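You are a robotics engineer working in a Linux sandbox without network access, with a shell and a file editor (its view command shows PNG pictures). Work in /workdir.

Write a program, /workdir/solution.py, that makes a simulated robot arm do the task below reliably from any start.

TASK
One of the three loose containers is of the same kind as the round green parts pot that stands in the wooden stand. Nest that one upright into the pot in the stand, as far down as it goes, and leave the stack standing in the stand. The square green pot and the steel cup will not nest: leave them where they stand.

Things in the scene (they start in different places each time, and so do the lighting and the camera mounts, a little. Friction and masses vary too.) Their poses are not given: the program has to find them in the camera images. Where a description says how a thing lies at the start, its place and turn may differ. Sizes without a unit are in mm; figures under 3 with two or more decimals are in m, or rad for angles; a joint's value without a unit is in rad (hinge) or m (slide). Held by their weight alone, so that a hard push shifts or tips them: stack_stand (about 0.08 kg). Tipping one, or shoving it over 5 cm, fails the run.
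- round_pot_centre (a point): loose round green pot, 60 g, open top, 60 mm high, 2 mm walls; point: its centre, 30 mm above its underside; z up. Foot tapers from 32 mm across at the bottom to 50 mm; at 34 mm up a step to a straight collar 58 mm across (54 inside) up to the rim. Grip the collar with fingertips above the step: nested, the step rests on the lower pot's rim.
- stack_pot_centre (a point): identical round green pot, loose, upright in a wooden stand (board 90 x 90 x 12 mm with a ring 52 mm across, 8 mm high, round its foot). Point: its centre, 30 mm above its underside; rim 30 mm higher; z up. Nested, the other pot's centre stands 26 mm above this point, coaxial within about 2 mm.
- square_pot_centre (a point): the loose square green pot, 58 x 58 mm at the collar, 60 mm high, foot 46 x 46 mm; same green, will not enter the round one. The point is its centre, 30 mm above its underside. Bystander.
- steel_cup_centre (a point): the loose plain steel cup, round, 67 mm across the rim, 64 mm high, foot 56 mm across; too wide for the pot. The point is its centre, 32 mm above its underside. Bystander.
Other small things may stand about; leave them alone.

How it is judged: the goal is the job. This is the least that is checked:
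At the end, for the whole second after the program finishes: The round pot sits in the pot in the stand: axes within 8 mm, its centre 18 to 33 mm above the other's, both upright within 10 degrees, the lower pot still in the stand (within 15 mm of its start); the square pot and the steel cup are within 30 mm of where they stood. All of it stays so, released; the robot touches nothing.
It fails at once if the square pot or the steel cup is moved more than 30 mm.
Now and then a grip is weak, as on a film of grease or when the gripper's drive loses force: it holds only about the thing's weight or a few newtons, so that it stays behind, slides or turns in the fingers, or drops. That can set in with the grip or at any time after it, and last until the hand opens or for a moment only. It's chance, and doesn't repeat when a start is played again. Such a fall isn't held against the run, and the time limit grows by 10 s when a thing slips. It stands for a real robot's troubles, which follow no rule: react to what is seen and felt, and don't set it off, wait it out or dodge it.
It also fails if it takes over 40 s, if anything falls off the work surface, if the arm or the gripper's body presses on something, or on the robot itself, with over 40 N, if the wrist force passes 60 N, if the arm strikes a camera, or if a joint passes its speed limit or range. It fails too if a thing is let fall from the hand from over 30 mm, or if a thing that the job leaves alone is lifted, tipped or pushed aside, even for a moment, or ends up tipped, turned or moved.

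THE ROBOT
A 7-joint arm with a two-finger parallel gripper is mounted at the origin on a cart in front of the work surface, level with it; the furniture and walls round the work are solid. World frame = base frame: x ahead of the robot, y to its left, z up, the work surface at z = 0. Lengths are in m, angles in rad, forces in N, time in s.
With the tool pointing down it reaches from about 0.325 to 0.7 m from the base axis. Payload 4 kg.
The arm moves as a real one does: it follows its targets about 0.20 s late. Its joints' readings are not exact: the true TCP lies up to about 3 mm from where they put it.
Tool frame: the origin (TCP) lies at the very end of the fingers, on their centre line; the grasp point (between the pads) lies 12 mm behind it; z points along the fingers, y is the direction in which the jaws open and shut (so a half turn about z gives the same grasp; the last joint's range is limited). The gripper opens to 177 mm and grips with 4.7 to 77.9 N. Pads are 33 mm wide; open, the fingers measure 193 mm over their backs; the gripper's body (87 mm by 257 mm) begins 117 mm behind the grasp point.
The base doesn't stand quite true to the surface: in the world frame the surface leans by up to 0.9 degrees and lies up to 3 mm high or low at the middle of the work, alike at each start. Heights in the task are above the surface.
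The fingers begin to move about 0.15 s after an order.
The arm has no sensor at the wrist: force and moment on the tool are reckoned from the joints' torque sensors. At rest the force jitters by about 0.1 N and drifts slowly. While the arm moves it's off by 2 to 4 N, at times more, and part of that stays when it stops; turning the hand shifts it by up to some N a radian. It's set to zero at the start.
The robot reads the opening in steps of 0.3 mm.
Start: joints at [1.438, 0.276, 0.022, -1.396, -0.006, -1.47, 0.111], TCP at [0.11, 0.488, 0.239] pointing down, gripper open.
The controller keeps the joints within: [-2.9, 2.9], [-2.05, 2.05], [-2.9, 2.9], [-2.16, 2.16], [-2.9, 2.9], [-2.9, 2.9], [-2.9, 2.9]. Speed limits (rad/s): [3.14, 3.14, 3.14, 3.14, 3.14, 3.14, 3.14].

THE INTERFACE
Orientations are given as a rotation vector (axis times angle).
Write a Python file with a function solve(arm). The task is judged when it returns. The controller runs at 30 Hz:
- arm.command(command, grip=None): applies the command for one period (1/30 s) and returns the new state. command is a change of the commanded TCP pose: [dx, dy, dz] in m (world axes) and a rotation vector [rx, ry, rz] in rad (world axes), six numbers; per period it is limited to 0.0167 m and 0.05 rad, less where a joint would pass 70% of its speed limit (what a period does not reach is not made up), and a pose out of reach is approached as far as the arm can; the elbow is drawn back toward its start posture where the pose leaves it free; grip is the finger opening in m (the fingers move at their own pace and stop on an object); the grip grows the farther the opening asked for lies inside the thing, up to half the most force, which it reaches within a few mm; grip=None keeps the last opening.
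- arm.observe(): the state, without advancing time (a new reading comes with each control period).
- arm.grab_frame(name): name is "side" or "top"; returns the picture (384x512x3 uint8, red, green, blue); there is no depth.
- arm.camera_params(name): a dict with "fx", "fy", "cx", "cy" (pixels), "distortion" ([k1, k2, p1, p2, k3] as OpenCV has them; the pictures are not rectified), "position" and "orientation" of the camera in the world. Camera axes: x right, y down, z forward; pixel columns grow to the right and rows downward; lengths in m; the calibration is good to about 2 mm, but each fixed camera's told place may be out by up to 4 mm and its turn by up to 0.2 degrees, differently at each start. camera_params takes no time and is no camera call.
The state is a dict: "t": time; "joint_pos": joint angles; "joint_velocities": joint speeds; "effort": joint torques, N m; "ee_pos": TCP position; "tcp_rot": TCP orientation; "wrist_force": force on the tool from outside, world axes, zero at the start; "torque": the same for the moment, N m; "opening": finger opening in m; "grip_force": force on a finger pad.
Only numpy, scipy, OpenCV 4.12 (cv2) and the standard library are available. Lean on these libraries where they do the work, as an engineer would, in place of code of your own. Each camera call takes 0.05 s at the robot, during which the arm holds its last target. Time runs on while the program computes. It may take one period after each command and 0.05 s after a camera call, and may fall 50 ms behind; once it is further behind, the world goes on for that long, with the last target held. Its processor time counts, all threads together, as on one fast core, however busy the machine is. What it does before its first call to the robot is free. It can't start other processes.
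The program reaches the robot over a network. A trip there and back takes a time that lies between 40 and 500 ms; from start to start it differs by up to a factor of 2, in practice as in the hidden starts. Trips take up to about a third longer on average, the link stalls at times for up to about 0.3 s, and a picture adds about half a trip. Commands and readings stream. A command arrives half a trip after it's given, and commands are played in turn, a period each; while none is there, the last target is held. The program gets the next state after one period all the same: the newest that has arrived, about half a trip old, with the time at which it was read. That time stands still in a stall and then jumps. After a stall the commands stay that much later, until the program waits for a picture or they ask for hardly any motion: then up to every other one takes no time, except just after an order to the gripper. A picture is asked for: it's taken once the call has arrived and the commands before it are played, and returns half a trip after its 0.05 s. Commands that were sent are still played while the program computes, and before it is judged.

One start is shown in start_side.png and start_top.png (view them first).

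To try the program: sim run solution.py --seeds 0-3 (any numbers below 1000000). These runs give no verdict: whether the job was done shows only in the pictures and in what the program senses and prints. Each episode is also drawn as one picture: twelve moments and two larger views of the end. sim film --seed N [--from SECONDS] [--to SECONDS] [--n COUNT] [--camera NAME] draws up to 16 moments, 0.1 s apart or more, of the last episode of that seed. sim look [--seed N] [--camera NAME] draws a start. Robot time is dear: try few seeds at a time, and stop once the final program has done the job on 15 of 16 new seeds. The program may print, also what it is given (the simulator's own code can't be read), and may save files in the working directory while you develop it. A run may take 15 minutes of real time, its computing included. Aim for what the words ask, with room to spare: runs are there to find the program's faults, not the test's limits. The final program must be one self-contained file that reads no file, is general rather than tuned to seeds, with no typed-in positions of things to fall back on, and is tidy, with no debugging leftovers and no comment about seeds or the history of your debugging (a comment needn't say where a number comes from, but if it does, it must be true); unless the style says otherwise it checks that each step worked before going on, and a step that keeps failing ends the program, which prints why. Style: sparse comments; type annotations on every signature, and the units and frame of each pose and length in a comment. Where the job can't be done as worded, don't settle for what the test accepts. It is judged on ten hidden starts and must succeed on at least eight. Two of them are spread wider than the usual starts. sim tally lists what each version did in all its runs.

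View /workdir/start_side.png

View /workdir/start_top.png

```bash
cd /workdir; ls -la; sim --help; sim run --help; sim look --help; sim film --help; nproc; python -V
```

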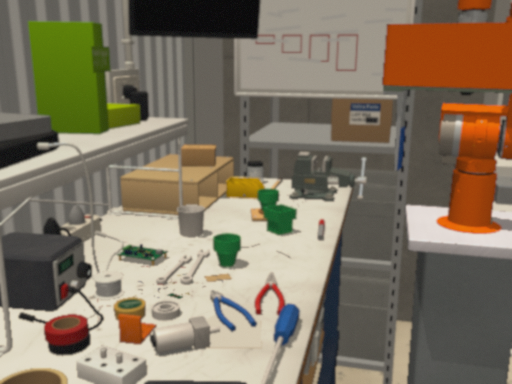

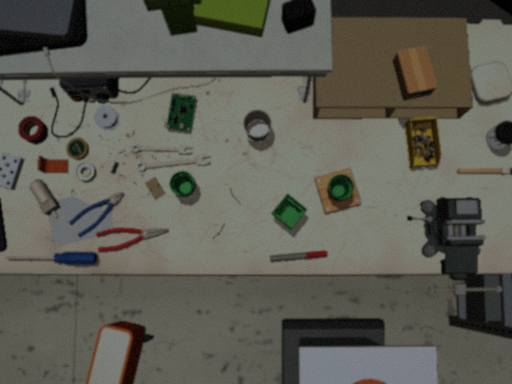

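```text
total 584
drwxr-xr-x  3 agent agent   4096 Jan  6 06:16 .
drwxr-xr-x 23 root  root    4096 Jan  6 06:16 ..
drwxr-xr-x  2 agent agent   4096 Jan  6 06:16 pics
-rw-r--r--  1 agent agent 263537 Jan  1  1970 start_side.png
-rw-r--r--  1 agent agent 317179 Jan  1  1970 start_top.png
usage: sim [-h] {run,look,film,tally} ...

positional arguments:
  {run,look,film,tally}

options:
  -h, --help            show this help message and exit
usage: sim run [-h] [--seeds SEEDS] [--film] program

positional arguments:
  program

options:
  -h, --help     show this help message and exit
  --seeds SEEDS
  --film
usage: sim look [-h] [--seed SEED] [--camera CAMERA]

options:
  -h, --help       show this help message and exit
  --seed SEED
  --camera CAMERA
usage: sim film [-h] [--seed SEED] [--from START] [--to STOP] [--n N]
                [--camera CAMERA]

options:
  -h, --help       show this help message and exit
  --seed SEED
  --from START
  --to STOP
  --n N
  --camera CAMERA
4
Python 3.13.15
```

```bash
cd /workdir; for s in 0 1 2 3; do sim look --seed $s; done; ls -la pics; sim tally
```

```text
picture: /workdir/pics/look_1.png
picture: /workdir/pics/look_2.png
picture: /workdir/pics/look_3.png
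picture: /workdir/pics/look_4.png
total 1036
drwxr-xr-x 2 agent agent   4096 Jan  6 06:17 .
drwxr-xr-x 3 agent agent   4096 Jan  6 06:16 ..
-rw-r--r-- 1 agent agent 259248 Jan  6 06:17 look_1.png
-rw-r--r-- 1 agent agent 259696 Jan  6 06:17 look_2.png
-rw-r--r-- 1 agent agent 260971 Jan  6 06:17 look_3.png
-rw-r--r-- 1 agent agent 265428 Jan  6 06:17 look_4.png
no runs yet
```

```bash
cd /workdir; for s in 0 1 2 3 4 5 6 7 8 9 10 11; do sim look --seed $s --camera top; done; ls pics; python -c "
import cv2,numpy as np
im=[cv2.imread(f'pics/look_{i}.png') for i in range(5,17)]
print(im[0].shape)
cv2.imwrite('m.png',np.vstack([np.hstack(im[i*3:i*3+3]) for i in range(4)]))
im=[cv2.imread(f'pics/look_{i}.png') for i in range(1,5)]
cv2.imwrite('m2.png',np.vstack([np.hstack(im[i*2:i*2+2]) for i in range(2)]))
"
```

View /workdir/m.png

View /workdir/m2.png

```text
picture: /workdir/pics/look_5.png
picture: /workdir/pics/look_6.png
picture: /workdir/pics/look_7.png
picture: /workdir/pics/look_8.png
picture: /workdir/pics/look_9.png
picture: /workdir/pics/look_10.png
picture: /workdir/pics/look_11.png
picture: /workdir/pics/look_12.png
picture: /workdir/pics/look_13.png
picture: /workdir/pics/look_14.png
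picture: /workdir/pics/look_15.png
picture: /workdir/pics/look_16.png
look_1.png
look_10.png
look_11.png
look_12.png
look_13.png
look_14.png
look_15.png
look_16.png
look_2.png
look_3.png
look_4.png
look_5.png
look_6.png
look_7.png
look_8.png
look_9.png
(384, 512, 3)
```

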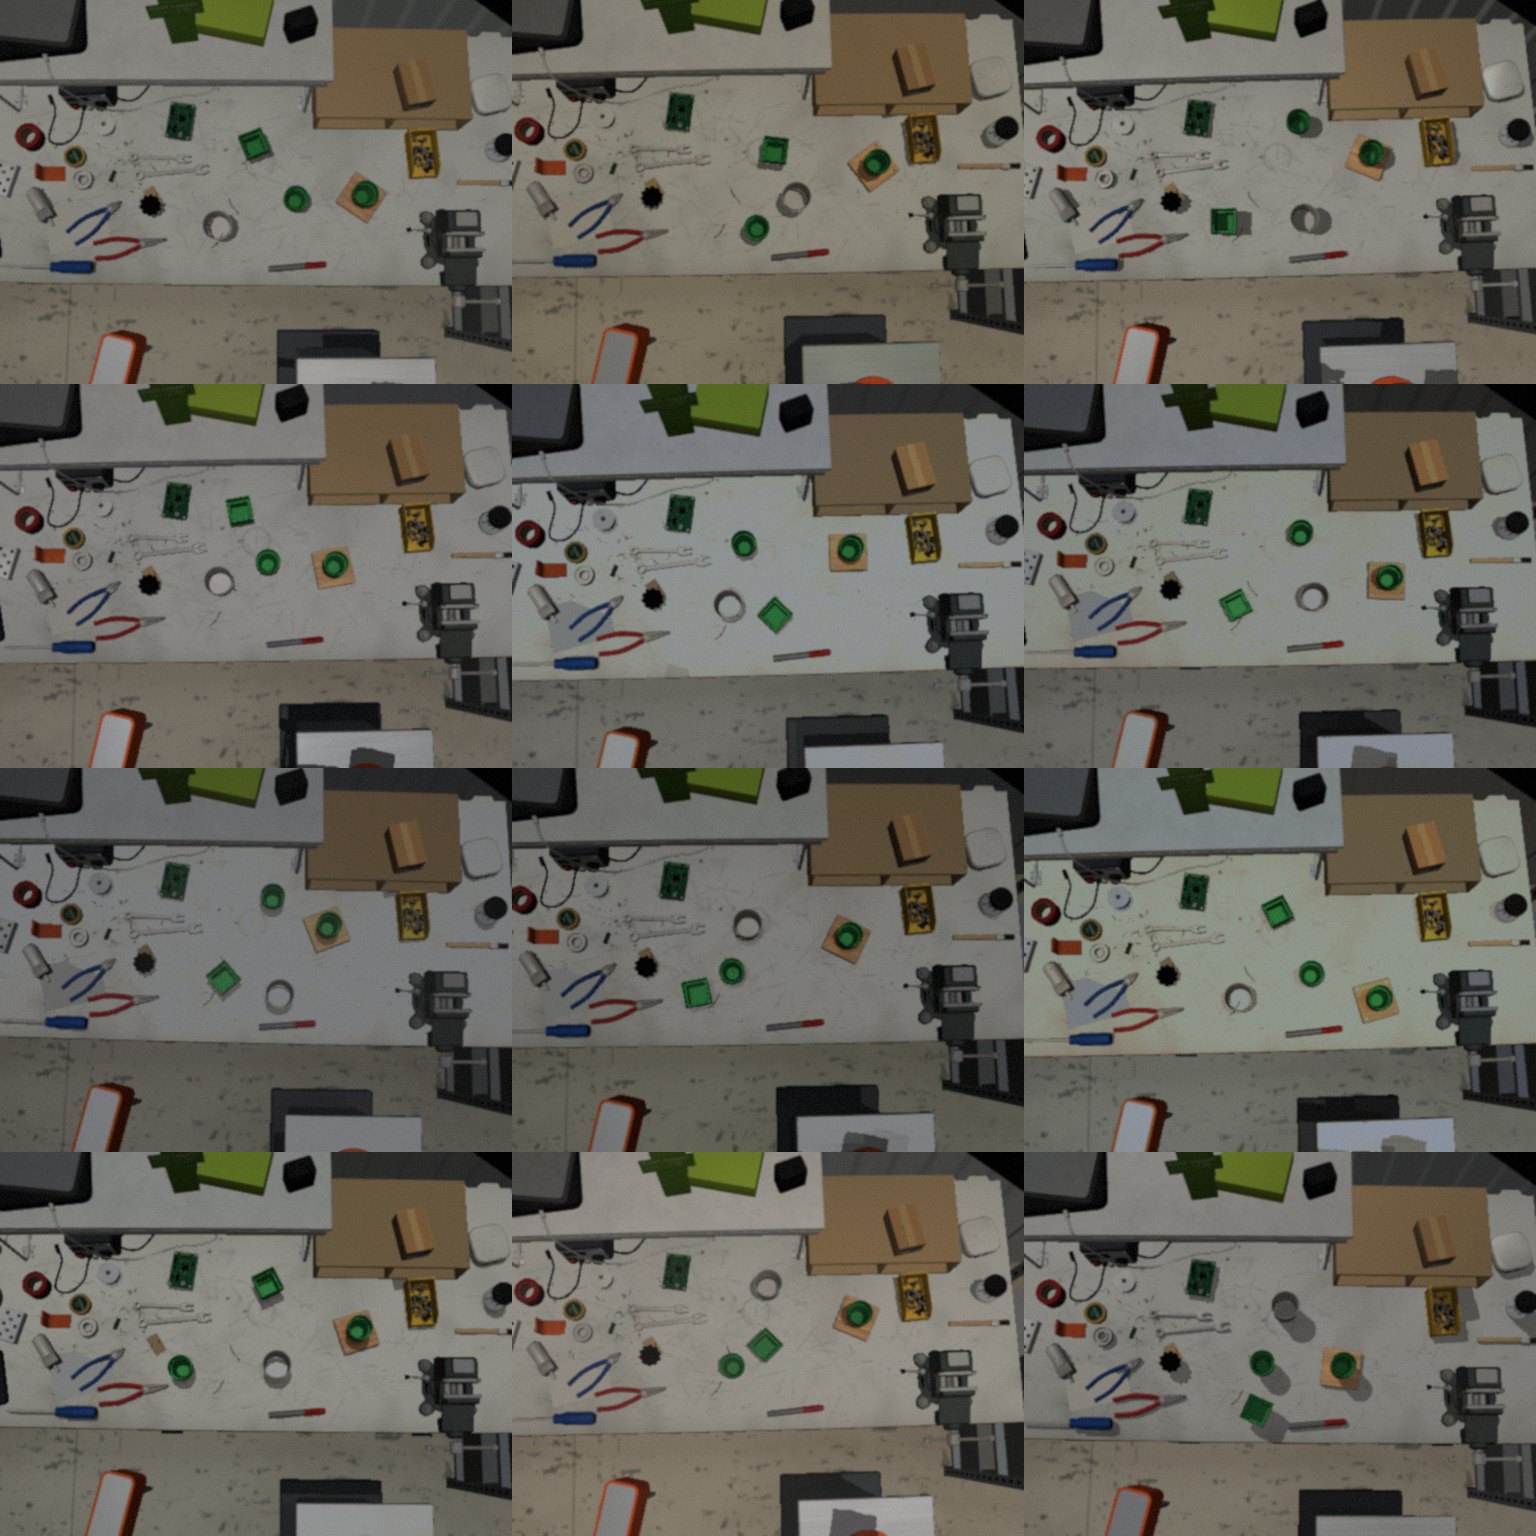

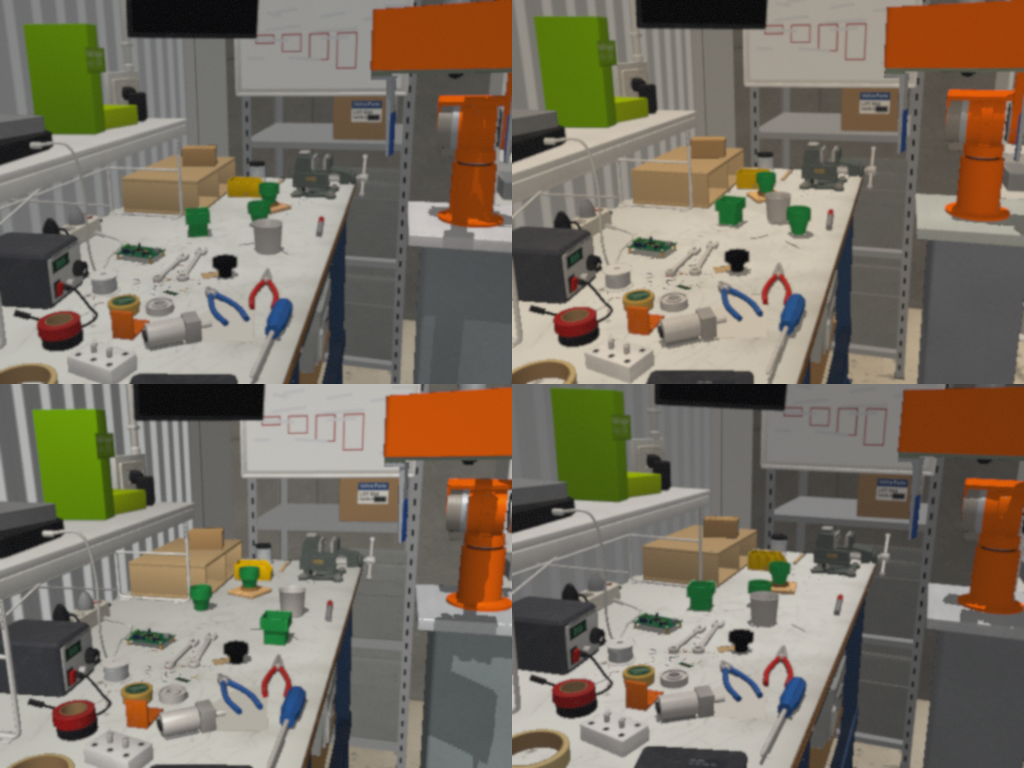

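```bash
cd /workdir; mkdir -p data; cat > probe.py <<'E'
import numpy as np, cv2, pickle, time
from scipy.spatial.transform import Rotation as R
def solve(arm):
    s=arm.observe(); print(s)
    D={'cam':{n:arm.camera_params(n) for n in('top','side')}}
    print(D['cam'])
    D['f']={}
    for n in('top','side','top'):
        D['f'].setdefault(n,[]).append(arm.grab_frame(n)); print(arm.observe()['t'])
    p=np.array(s['ee_pos']);r=R.from_rotvec(s['tcp_rot'])
    log=[]
    def go(P,Rt,n,g=None):
        nonlocal p,r
        P=np.array(P);w=(Rt*r.inv()).as_rotvec();u=np.linspace(0,1,n+1);u=u*u*(3-2*u)
        for d in np.diff(u):
            s=arm.command(list((P-p)*d)+list(w*d),g);log.append(s)
        p,r=P,Rt
        for i in range(25): s=arm.command([0]*6);log.append(s)
        print(P,{k:np.round(v,4) for k,v in s.items()})
        D.setdefault('v',[]).append((s,arm.grab_frame('top'),arm.grab_frame('side')))
    down=lambda a:R.from_euler('z',a)*R.from_euler('x',np.pi)
    y0=np.arctan2(*r.apply([1,0,0])[1::-1]);print('yaw',y0)
    go([.4,.3,.2],down(y0-.8),50,.08)
    go([.5,.05,.13],down(y0-1.44),50,.08)
    go([.5,-.05,.13],down(y0-1.44+1.57),50,.058)
    go([.6,-.05,.13],down(y0-1.44),50,.0)
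    D['log']=log
    pickle.dump(D,open('data/probe.pkl','wb'))
E
sim run probe.py --seeds 0
```

```text
seed 0: ran (13.48 s)
  peaks (forces smoothed over 0.04 s; joint_speed as a share of its limit): {'wrist_N': 0.97, 'joint_speed': 0.49}
  printed:
    {'t': 0.0, 'joint_pos': array([ 1.43964908,  0.27978706,  0.02616586, -1.39633118, -0.00404133,
           -1.46946785,  0.11157889]), 'joint_velocities': array([-0.00171914, -0.00051524, -0.0014298 ,  0.00061958,  0.00014044,
            0.00238791,  0.00014679]), 'effort': array([ -0.13261976, -21.16283064,  -0.68180693,  15.44461645,
            -1.00549462,   0.10777263,   0.07697637]), 'ee_pos': array([0.10674308, 0.48866491, 0.23620813]), 'tcp_rot': array([ 2.44867435,  1.96732218, -0.00788954]), 'wrist_force': array([0., 0., 0.]), 'torque': array([-0.00324441, -0.00209861, -0.00488011]), 'grip_force': 0.0, 'opening': 0.17748}
    {'top': {'fx': 582.2297006131492, 'fy': 582.2297006131492, 'cx': 257.32064157043186, 'cy': 187.61837153693847, 'distortion': array([-0.08106016,  0.        ,  0.        ,  0.        ,  0.        ]), 'position': array([0.30357385, 0.26524545, 1.36463438]), 'orientation': array([-2.13918205,  2.12856192, -0.19967557])}, 'side': {'fx': 557.4151138814968, 'fy': 557.4151138814968, 'cx': 250.76102836815423, 'cy': 200.23944551841538, 'distortion': array([0.06354786, 0.        , 0.        , 0.        , 0.        ]), 'position': array([0.18462631, 1.4758787 , 0.40070526]), 'orientation': array([-0.28987742,  2.33874867, -1.81634991])}}
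    0.1417
    0.3667
    0.5417
    yaw 1.3536555748980446
    [0.4 0.3 0.2] {'t': np.float64(3.0417), 'joint_pos': array([ 0.8771,  0.3312, -0.1788, -1.4358,  0.0554, -1.3755,  0.1479]), 'joint_velocities': array([-0.0504, -0.0248,  0.0698, -0.0157, -0.0271,  0.001 ,  0.02  ]), 'effort': array([-8.58000e-02, -2.98359e+01,  2.13590e+00,  8.41780e+00,
           -4.55200e-01,  1.38300e-01, -2.00000e-02]), 'ee_pos': array([0.4042, 0.3003, 0.2021]), 'tcp_rot': array([3.0225, 0.8517, 0.0085]), 'wrist_force': array([ 3.8636, -1.4596, -1.1581]), 'torque': array([-0.3289, -0.6803, -0.146 ]), 'grip_force': np.float64(0.0), 'opening': np.float64(0.0801)}
    [0.5  0.05 0.13] {'t': np.float64(5.9167), 'joint_pos': array([ 0.3591,  0.3913, -0.2123, -1.5518,  0.082 , -1.2039,  0.224 ]), 'joint_velocities': array([-0.0525, -0.0276,  0.0741, -0.0243, -0.0344,  0.0004,  0.0277]), 'effort': array([  1.2857, -31.4217,   2.8708,   7.4711,   0.0855,  -0.1556,
            -0.1392]), 'ee_pos': array([0.5042, 0.0495, 0.132 ]), 'tcp_rot': array([ 3.1353, -0.1424,  0.0069]), 'wrist_force': array([ 3.861 , -5.4317, -1.0884]), 'torque': array([-0.9881, -0.6397, -0.2608]), 'grip_force': np.float64(0.0), 'opening': np.float64(0.0801)}
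    [ 0.5  -0.05  0.13] {'t': np.float64(8.8083), 'joint_pos': array([-0.0419,  0.3331,  0.0561, -1.6056, -0.0161, -1.1998, -1.4624]), 'joint_velocities': array([ 0.0198, -0.0005, -0.0232,  0.0134,  0.0089,  0.    , -0.006 ]), 'effort': array([  1.9326, -16.7523,  -3.0326,  15.4548,  -0.4514,  -0.4103,
            -0.0275]), 'ee_pos': array([ 0.5025, -0.0514,  0.1329]), 'tcp_rot': array([-2.3207, -2.1175, -0.0076]), 'wrist_force': array([-1.468 ,  0.7068, -0.3779]), 'torque': array([0.1243, 0.2552, 0.0059]), 'grip_force': np.float64(0.0), 'opening': np.float64(0.0579)}
    [ 0.6  -0.05  0.13] {'t': np.float64(11.7083), 'joint_pos': array([ 0.0659,  0.5839, -0.1045, -1.2368,  0.0561, -1.3194,  0.0568]), 'joint_velocities': array([-0.0406, -0.0271,  0.0684, -0.0254, -0.0408, -0.0019,  0.0233]), 'effort': array([ 1.23610e+00, -4.01338e+01,  2.14270e+00,  7.85470e+00,
           -1.79900e-01, -1.66940e+00,  8.60000e-03]), 'ee_pos': array([ 0.6045, -0.0508,  0.1316]), 'tcp_rot': array([ 3.1352, -0.1441,  0.0069]), 'wrist_force': array([ 2.9968, -4.8903, -1.3239]), 'torque': array([-0.9096, -0.4842, -0.2195]), 'grip_force': np.float64(0.0), 'opening': np.float64(0.0005)}
seed 0 drawn, picture: /workdir/pics/film_1_0.png
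1 run
```

View /workdir/pics/film_1_0.png

```bash
cd /workdir; python -c "
import pickle,cv2,numpy as np
D=pickle.load(open('data/probe.pkl','rb'))
im=np.vstack([np.hstack([v[1],v[2]]) for v in D['v']])
cv2.imwrite('m.png',cv2.resize(im[...,::-1],None,fx=1.3,fy=1.3))
np.set_printoptions(precision=4,suppress=True,linewidth=200)
for s in D['log'][::3]: print(s['t'],s['ee_pos'],s['wrist_force'],s['opening'],s['joint_velocities'][2].round(3))
"; python -c "import matplotlib"
```

View /workdir/m.png

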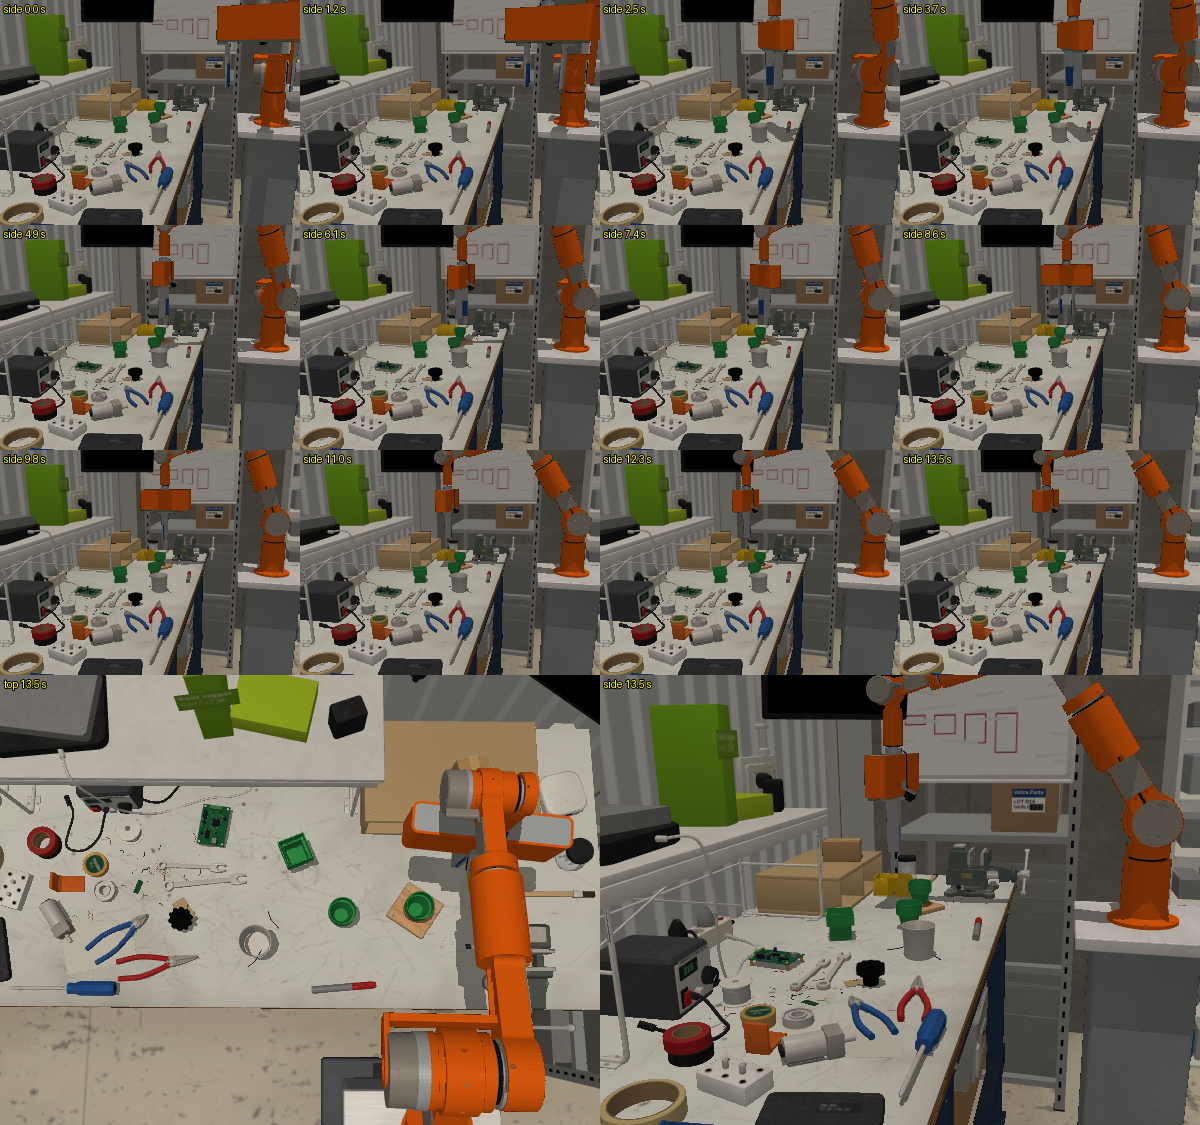

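```text
0.575 [0.1067 0.4887 0.2362] [-0.0661 -0.4406 -0.1685] 0.17748 -0.001
0.675 [0.1067 0.4887 0.2362] [-0.0449 -0.4692  0.0244] 0.17748 0.001
0.775 [0.1068 0.4887 0.2363] [-0.156  -0.4422 -0.1389] 0.17748 0.003
0.875 [0.1097 0.4883 0.2367] [-0.6991  0.2591  0.6772] 0.164952 -0.066
0.9583 [0.1154 0.4857 0.237 ] [-0.8082  0.9381 -1.131 ] 0.149292 -0.096
1.075 [0.1278 0.4775 0.236 ] [-1.7819  0.208  -0.6346] 0.126063 -0.156
1.1583 [0.14   0.4695 0.2347] [-1.2667  0.1317  0.443 ] 0.109359 -0.193
1.2667 [0.1599 0.4568 0.2325] [-0.6476  0.4416  0.6734] 0.08795700000000001 -0.23
1.3667 [0.1812 0.4432 0.23  ] [-0.7007  1.6354 -1.5335] 0.08091 -0.25
1.4583 [0.2027 0.4296 0.2274] [ 1.2109 -0.4646 -0.6525] 0.080127 -0.26
1.575 [0.2318 0.411  0.224 ] [ 0.0994  0.5127 -0.3539] 0.080127 -0.259
1.6583 [0.2533 0.3972 0.2228] [ 0.4792  1.6395 -1.953 ] 0.080127 -0.253
1.7667 [0.2811 0.3788 0.2199] [ 1.7195  0.0094 -1.6909] 0.080127 -0.224
1.8833 [0.3089 0.3578 0.2146] [ 1.5978 -0.6854 -1.782 ] 0.080127 -0.182
1.975 [0.3301 0.3423 0.2118] [ 2.5012 -0.1361 -0.4318] 0.080127 -0.147
2.0583 [0.3483 0.3301 0.2096] [ 1.5867 -1.956  -1.606 ] 0.080127 -0.106
2.175 [0.3695 0.316  0.2069] [ 2.5285 -0.98   -1.2459] 0.080127 -0.06
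2.275 [0.3838 0.3064 0.2051] [ 0.1899 -1.5524 -0.2464] 0.080127 -0.018
2.3667 [0.3936 0.3008 0.204 ] [ 2.3712 -2.9829 -2.7639] 0.080127 -0.0
2.475 [0.4004 0.298  0.2033] [ 2.9325 -2.0625 -0.8887] 0.080127 0.065
2.5833 [0.4017 0.2987 0.2027] [ 3.6223 -1.9499 -0.7473] 0.080127 0.085
2.6583 [0.4022 0.2991 0.2024] [ 3.4067 -2.1833 -0.7648] 0.080127 0.08
2.775 [0.4028 0.2994 0.202 ] [ 2.8401 -2.1798 -1.2359] 0.080127 0.078
2.8667 [0.4033 0.2998 0.2018] [ 2.5151 -2.8016 -0.8974] 0.080127 0.076
2.9833 [0.4039 0.3002 0.2017] [ 3.3003 -1.8164 -0.9592] 0.080127 0.072
3.4417 [0.4034 0.2992 0.2024] [ 3.5557 -2.2077 -1.0482] 0.080127 0.012
3.55 [0.4033 0.2992 0.2023] [ 3.2684 -1.8286 -0.8259] 0.080127 0.004
3.65 [0.4034 0.299  0.2022] [ 3.1977 -1.7496 -1.2441] 0.080127 0.016
3.7417 [0.4036 0.2977 0.2016] [ 2.5406 -1.0114 -1.5321] 0.080127 0.003
3.85 [0.4055 0.2926 0.2   ] [ 1.8103 -2.6004  0.3689] 0.080127 0.0
3.9583 [0.4096 0.2833 0.1972] [ 1.3972 -0.7827  0.0956] 0.080127 -0.067
4.05 [0.4152 0.2704 0.1941] [ 2.2977 -0.2192 -1.2189] 0.080127 -0.104
4.15 [0.4217 0.2544 0.1898] [ 2.6718  0.2063 -0.2489] 0.080127 -0.116
4.2583 [0.4294 0.2354 0.1845] [ 4.4305 -3.0328 -1.5224] 0.080127 -0.129
4.35 [0.4368 0.2172 0.1802] [ 2.3763 -3.656  -2.8487] 0.080127 -0.136
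4.4583 [0.4462 0.1942 0.1752] [ 4.222  -3.2835  0.9167] 0.080127 -0.135
4.5417 [0.4535 0.176  0.1703] [ 3.1181 -1.8636 -0.4426] 0.080127 -0.127
4.65 [0.463  0.1521 0.1637] [ 3.0969 -3.8199 -1.2689] 0.080127 -0.11
4.7583 [0.4723 0.1284 0.1572] [ 4.6499 -4.0566 -2.4437] 0.080127 -0.086
4.85 [0.4798 0.1086 0.1521] [ 3.6811 -5.7451 -1.0802] 0.080127 -0.069
4.95 [0.486  0.0904 0.1464] [ 3.5199 -4.4627 -1.803 ] 0.080127 -0.035
5.05 [0.4906 0.0742 0.141 ] [ 4.1569 -4.8233 -0.6382] 0.080127 -0.009
5.15 [0.495  0.0616 0.1374] [ 1.9323 -5.4294 -0.1882] 0.080127 0.001
5.2417 [0.4988 0.0532 0.1352] [ 4.0699 -4.962  -1.2965] 0.080127 0.042
5.35 [0.5012 0.0502 0.1335] [ 3.3973 -4.1339 -1.2355] 0.080127 0.084
5.45 [0.5022 0.0501 0.1328] [ 3.2772 -5.0204 -0.409 ] 0.080127 0.088
5.55 [0.5031 0.0497 0.1323] [ 3.5731 -4.885  -0.6758] 0.080127 0.086
5.65 [0.5038 0.0497 0.1318] [ 2.75   -4.9954 -0.8647] 0.080127 0.085
5.7583 [0.5046 0.0497 0.1317] [ 3.5292 -4.95   -0.9072] 0.080127 0.08
5.825 [0.5046 0.0496 0.1319] [ 3.1855 -4.7907 -1.1698] 0.080127 0.077
6.35 [0.5034 0.0491 0.1323] [ 4.2787 -4.4514 -1.5682] 0.080127 0.009
6.425 [0.5033 0.0491 0.1323] [ 4.1853 -4.5971 -1.6031] 0.080127 0.003
6.5333 [0.5033 0.0491 0.1323] [ 4.2593 -4.6828 -1.4627] 0.080127 0.033
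6.6417 [0.5032 0.0483 0.1323] [ 3.5541 -3.7684 -0.7718] 0.067599 0.086
6.7417 [0.5033 0.0463 0.1323] [ 2.7387 -3.3145 -0.983 ] 0.059247 0.116
6.8417 [0.5033 0.0431 0.1323] [ 2.9138 -3.4873 -2.55  ] 0.058203 0.155
6.9333 [0.5032 0.0391 0.1323] [ 3.6555 -3.1645 -0.4322] 0.057942 0.183
7.05 [0.5032 0.0323 0.1323] [ 2.6928 -3.2277 -0.3618] 0.057942 0.207
7.125 [0.5033 0.027  0.1323] [ 2.908  -1.4273  1.0518] 0.057942 0.216
7.2417 [0.5033 0.0177 0.1323] [ 4.7643 -1.7163 -2.5861] 0.057942 0.223
7.3417 [0.5034 0.0091 0.1323] [ 2.2682 -1.8593 -0.9289] 0.057942 0.223
7.45 [ 0.5034 -0.0009  0.1323] [ 3.2742 -2.2167 -2.3532] 0.057942 0.215
7.55 [ 0.5034 -0.0106  0.1324] [ 1.5888  0.598  -0.8425] 0.057942 0.199
7.625 [ 0.5034 -0.0168  0.1324] [ 1.8002  0.9152 -1.8353] 0.057942 0.191
7.7417 [ 0.5037 -0.0263  0.1324] [ 0.9738  1.4898 -0.7805] 0.057942 0.164
7.8417 [ 0.5039 -0.0336  0.1323] [0.3034 0.7236 0.1532] 0.057942 0.137
7.95 [ 0.5042 -0.0403  0.1324] [-1.7157  0.62   -0.5003] 0.057942 0.102
8.0333 [ 0.5044 -0.0444  0.1324] [-0.0374  1.3507 -0.3727] 0.057942 0.075
8.1417 [ 0.5045 -0.0482  0.1323] [-1.2279  1.5671 -0.3371] 0.057942 0.032
8.2417 [ 0.5044 -0.05    0.1323] [-2.1667  0.      0.119 ] 0.057942 0.002
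8.3417 [ 0.5035 -0.0504  0.1323] [-2.3084  0.0265  1.1977] 0.057942 0.002
8.4333 [ 0.5033 -0.0504  0.1323] [-2.3838  0.219   0.6325] 0.057942 -0.006
8.5167 [ 0.503  -0.0511  0.1324] [-1.598   0.2425  0.3519] 0.057942 -0.03
8.6417 [ 0.5024 -0.0518  0.1324] [-1.8688  0.6965 -0.0629] 0.057942 -0.028
8.7417 [ 0.5022 -0.0516  0.1325] [-1.7076  0.7366 -0.3368] 0.057942 -0.024
9.25 [ 0.5032 -0.0509  0.1324] [-2.4468 -0.0025  0.1294] 0.057942 -0.004
9.3417 [ 0.5032 -0.0509  0.1323] [-2.1484  0.1225  0.2028] 0.057942 -0.002
9.4417 [ 0.5033 -0.0509  0.1323] [-2.7433  0.1887  0.1123] 0.057942 -0.016
9.5417 [ 0.5041 -0.0509  0.1323] [-1.6817 -0.5454 -0.728 ] 0.048546 -0.045
9.6583 [ 0.506  -0.0509  0.1323] [-2.4714 -1.305  -0.2438] 0.026622 -0.053
9.7417 [ 0.508  -0.0509  0.1323] [-1.4031 -0.0252 -0.834 ] 0.009918 -0.081
9.8417 [ 0.512  -0.0509  0.1323] [-0.5974  0.5878  0.5009] 0.001305 -0.115
9.95 [ 0.518  -0.0509  0.1323] [-0.8115 -0.8029 -0.448 ] 0.000522 -0.145
10.0417 [ 0.5242 -0.0509  0.1323] [-0.8469  1.2827 -0.6458] 0.000522 -0.165
10.15 [ 0.5324 -0.0509  0.1323] [1.5656 0.0284 0.3572] 0.000522 -0.18
10.25 [ 0.5408 -0.0509  0.1323] [ 1.0892 -0.7256 -0.5751] 0.000522 -0.187
10.3583 [ 0.5502 -0.0508  0.1322] [ 1.2343 -2.2329  0.8373] 0.000522 -0.185
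10.4583 [ 0.559  -0.0508  0.1322] [ 2.7421 -0.5076 -2.0012] 0.000522 -0.178
10.55 [ 0.5669 -0.0508  0.1321] [ 1.9242 -1.7889  0.1558] 0.000522 -0.164
10.6333 [ 0.5739 -0.0508  0.1321] [ 3.5693 -3.8294 -0.8374] 0.000522 -0.149
10.7417 [ 0.5823 -0.0507  0.1321] [ 2.7284 -2.2522 -0.9694] 0.000522 -0.118
10.85 [ 0.5896 -0.0507  0.132 ] [ 2.8013 -2.8522  0.0401] 0.000522 -0.083
10.9417 [ 0.5947 -0.0507  0.132 ] [ 2.9124 -4.0885 -2.2346] 0.000522 -0.049
11.05 [ 0.5995 -0.0506  0.132 ] [ 3.3605 -5.1542 -0.9161] 0.000522 -0.005
11.15 [ 0.6029 -0.0506  0.1321] [ 2.2287 -5.2722 -1.5075] 0.000522 0.002
11.25 [ 0.6035 -0.0501  0.1322] [ 1.7724 -5.5842 -1.8648] 0.000522 0.068
11.3583 [ 0.6036 -0.0501  0.1318] [ 0.9936 -5.3143 -2.2514] 0.000522 0.078
11.45 [ 0.6038 -0.0503  0.1314] [ 1.7536 -5.2703 -2.0358] 0.000522 0.078
11.5417 [ 0.6042 -0.0506  0.131 ] [ 2.2441 -4.8269 -1.6286] 0.000522 0.076
11.6333 [ 0.6047 -0.0507  0.1312] [ 2.2789 -4.8517 -1.1154] 0.000522 0.071
Traceback (most recent call last):
  File "<string>", line 1, in <module>
    import matplotlib
ModuleNotFoundError: No module named 'matplotlib'
```

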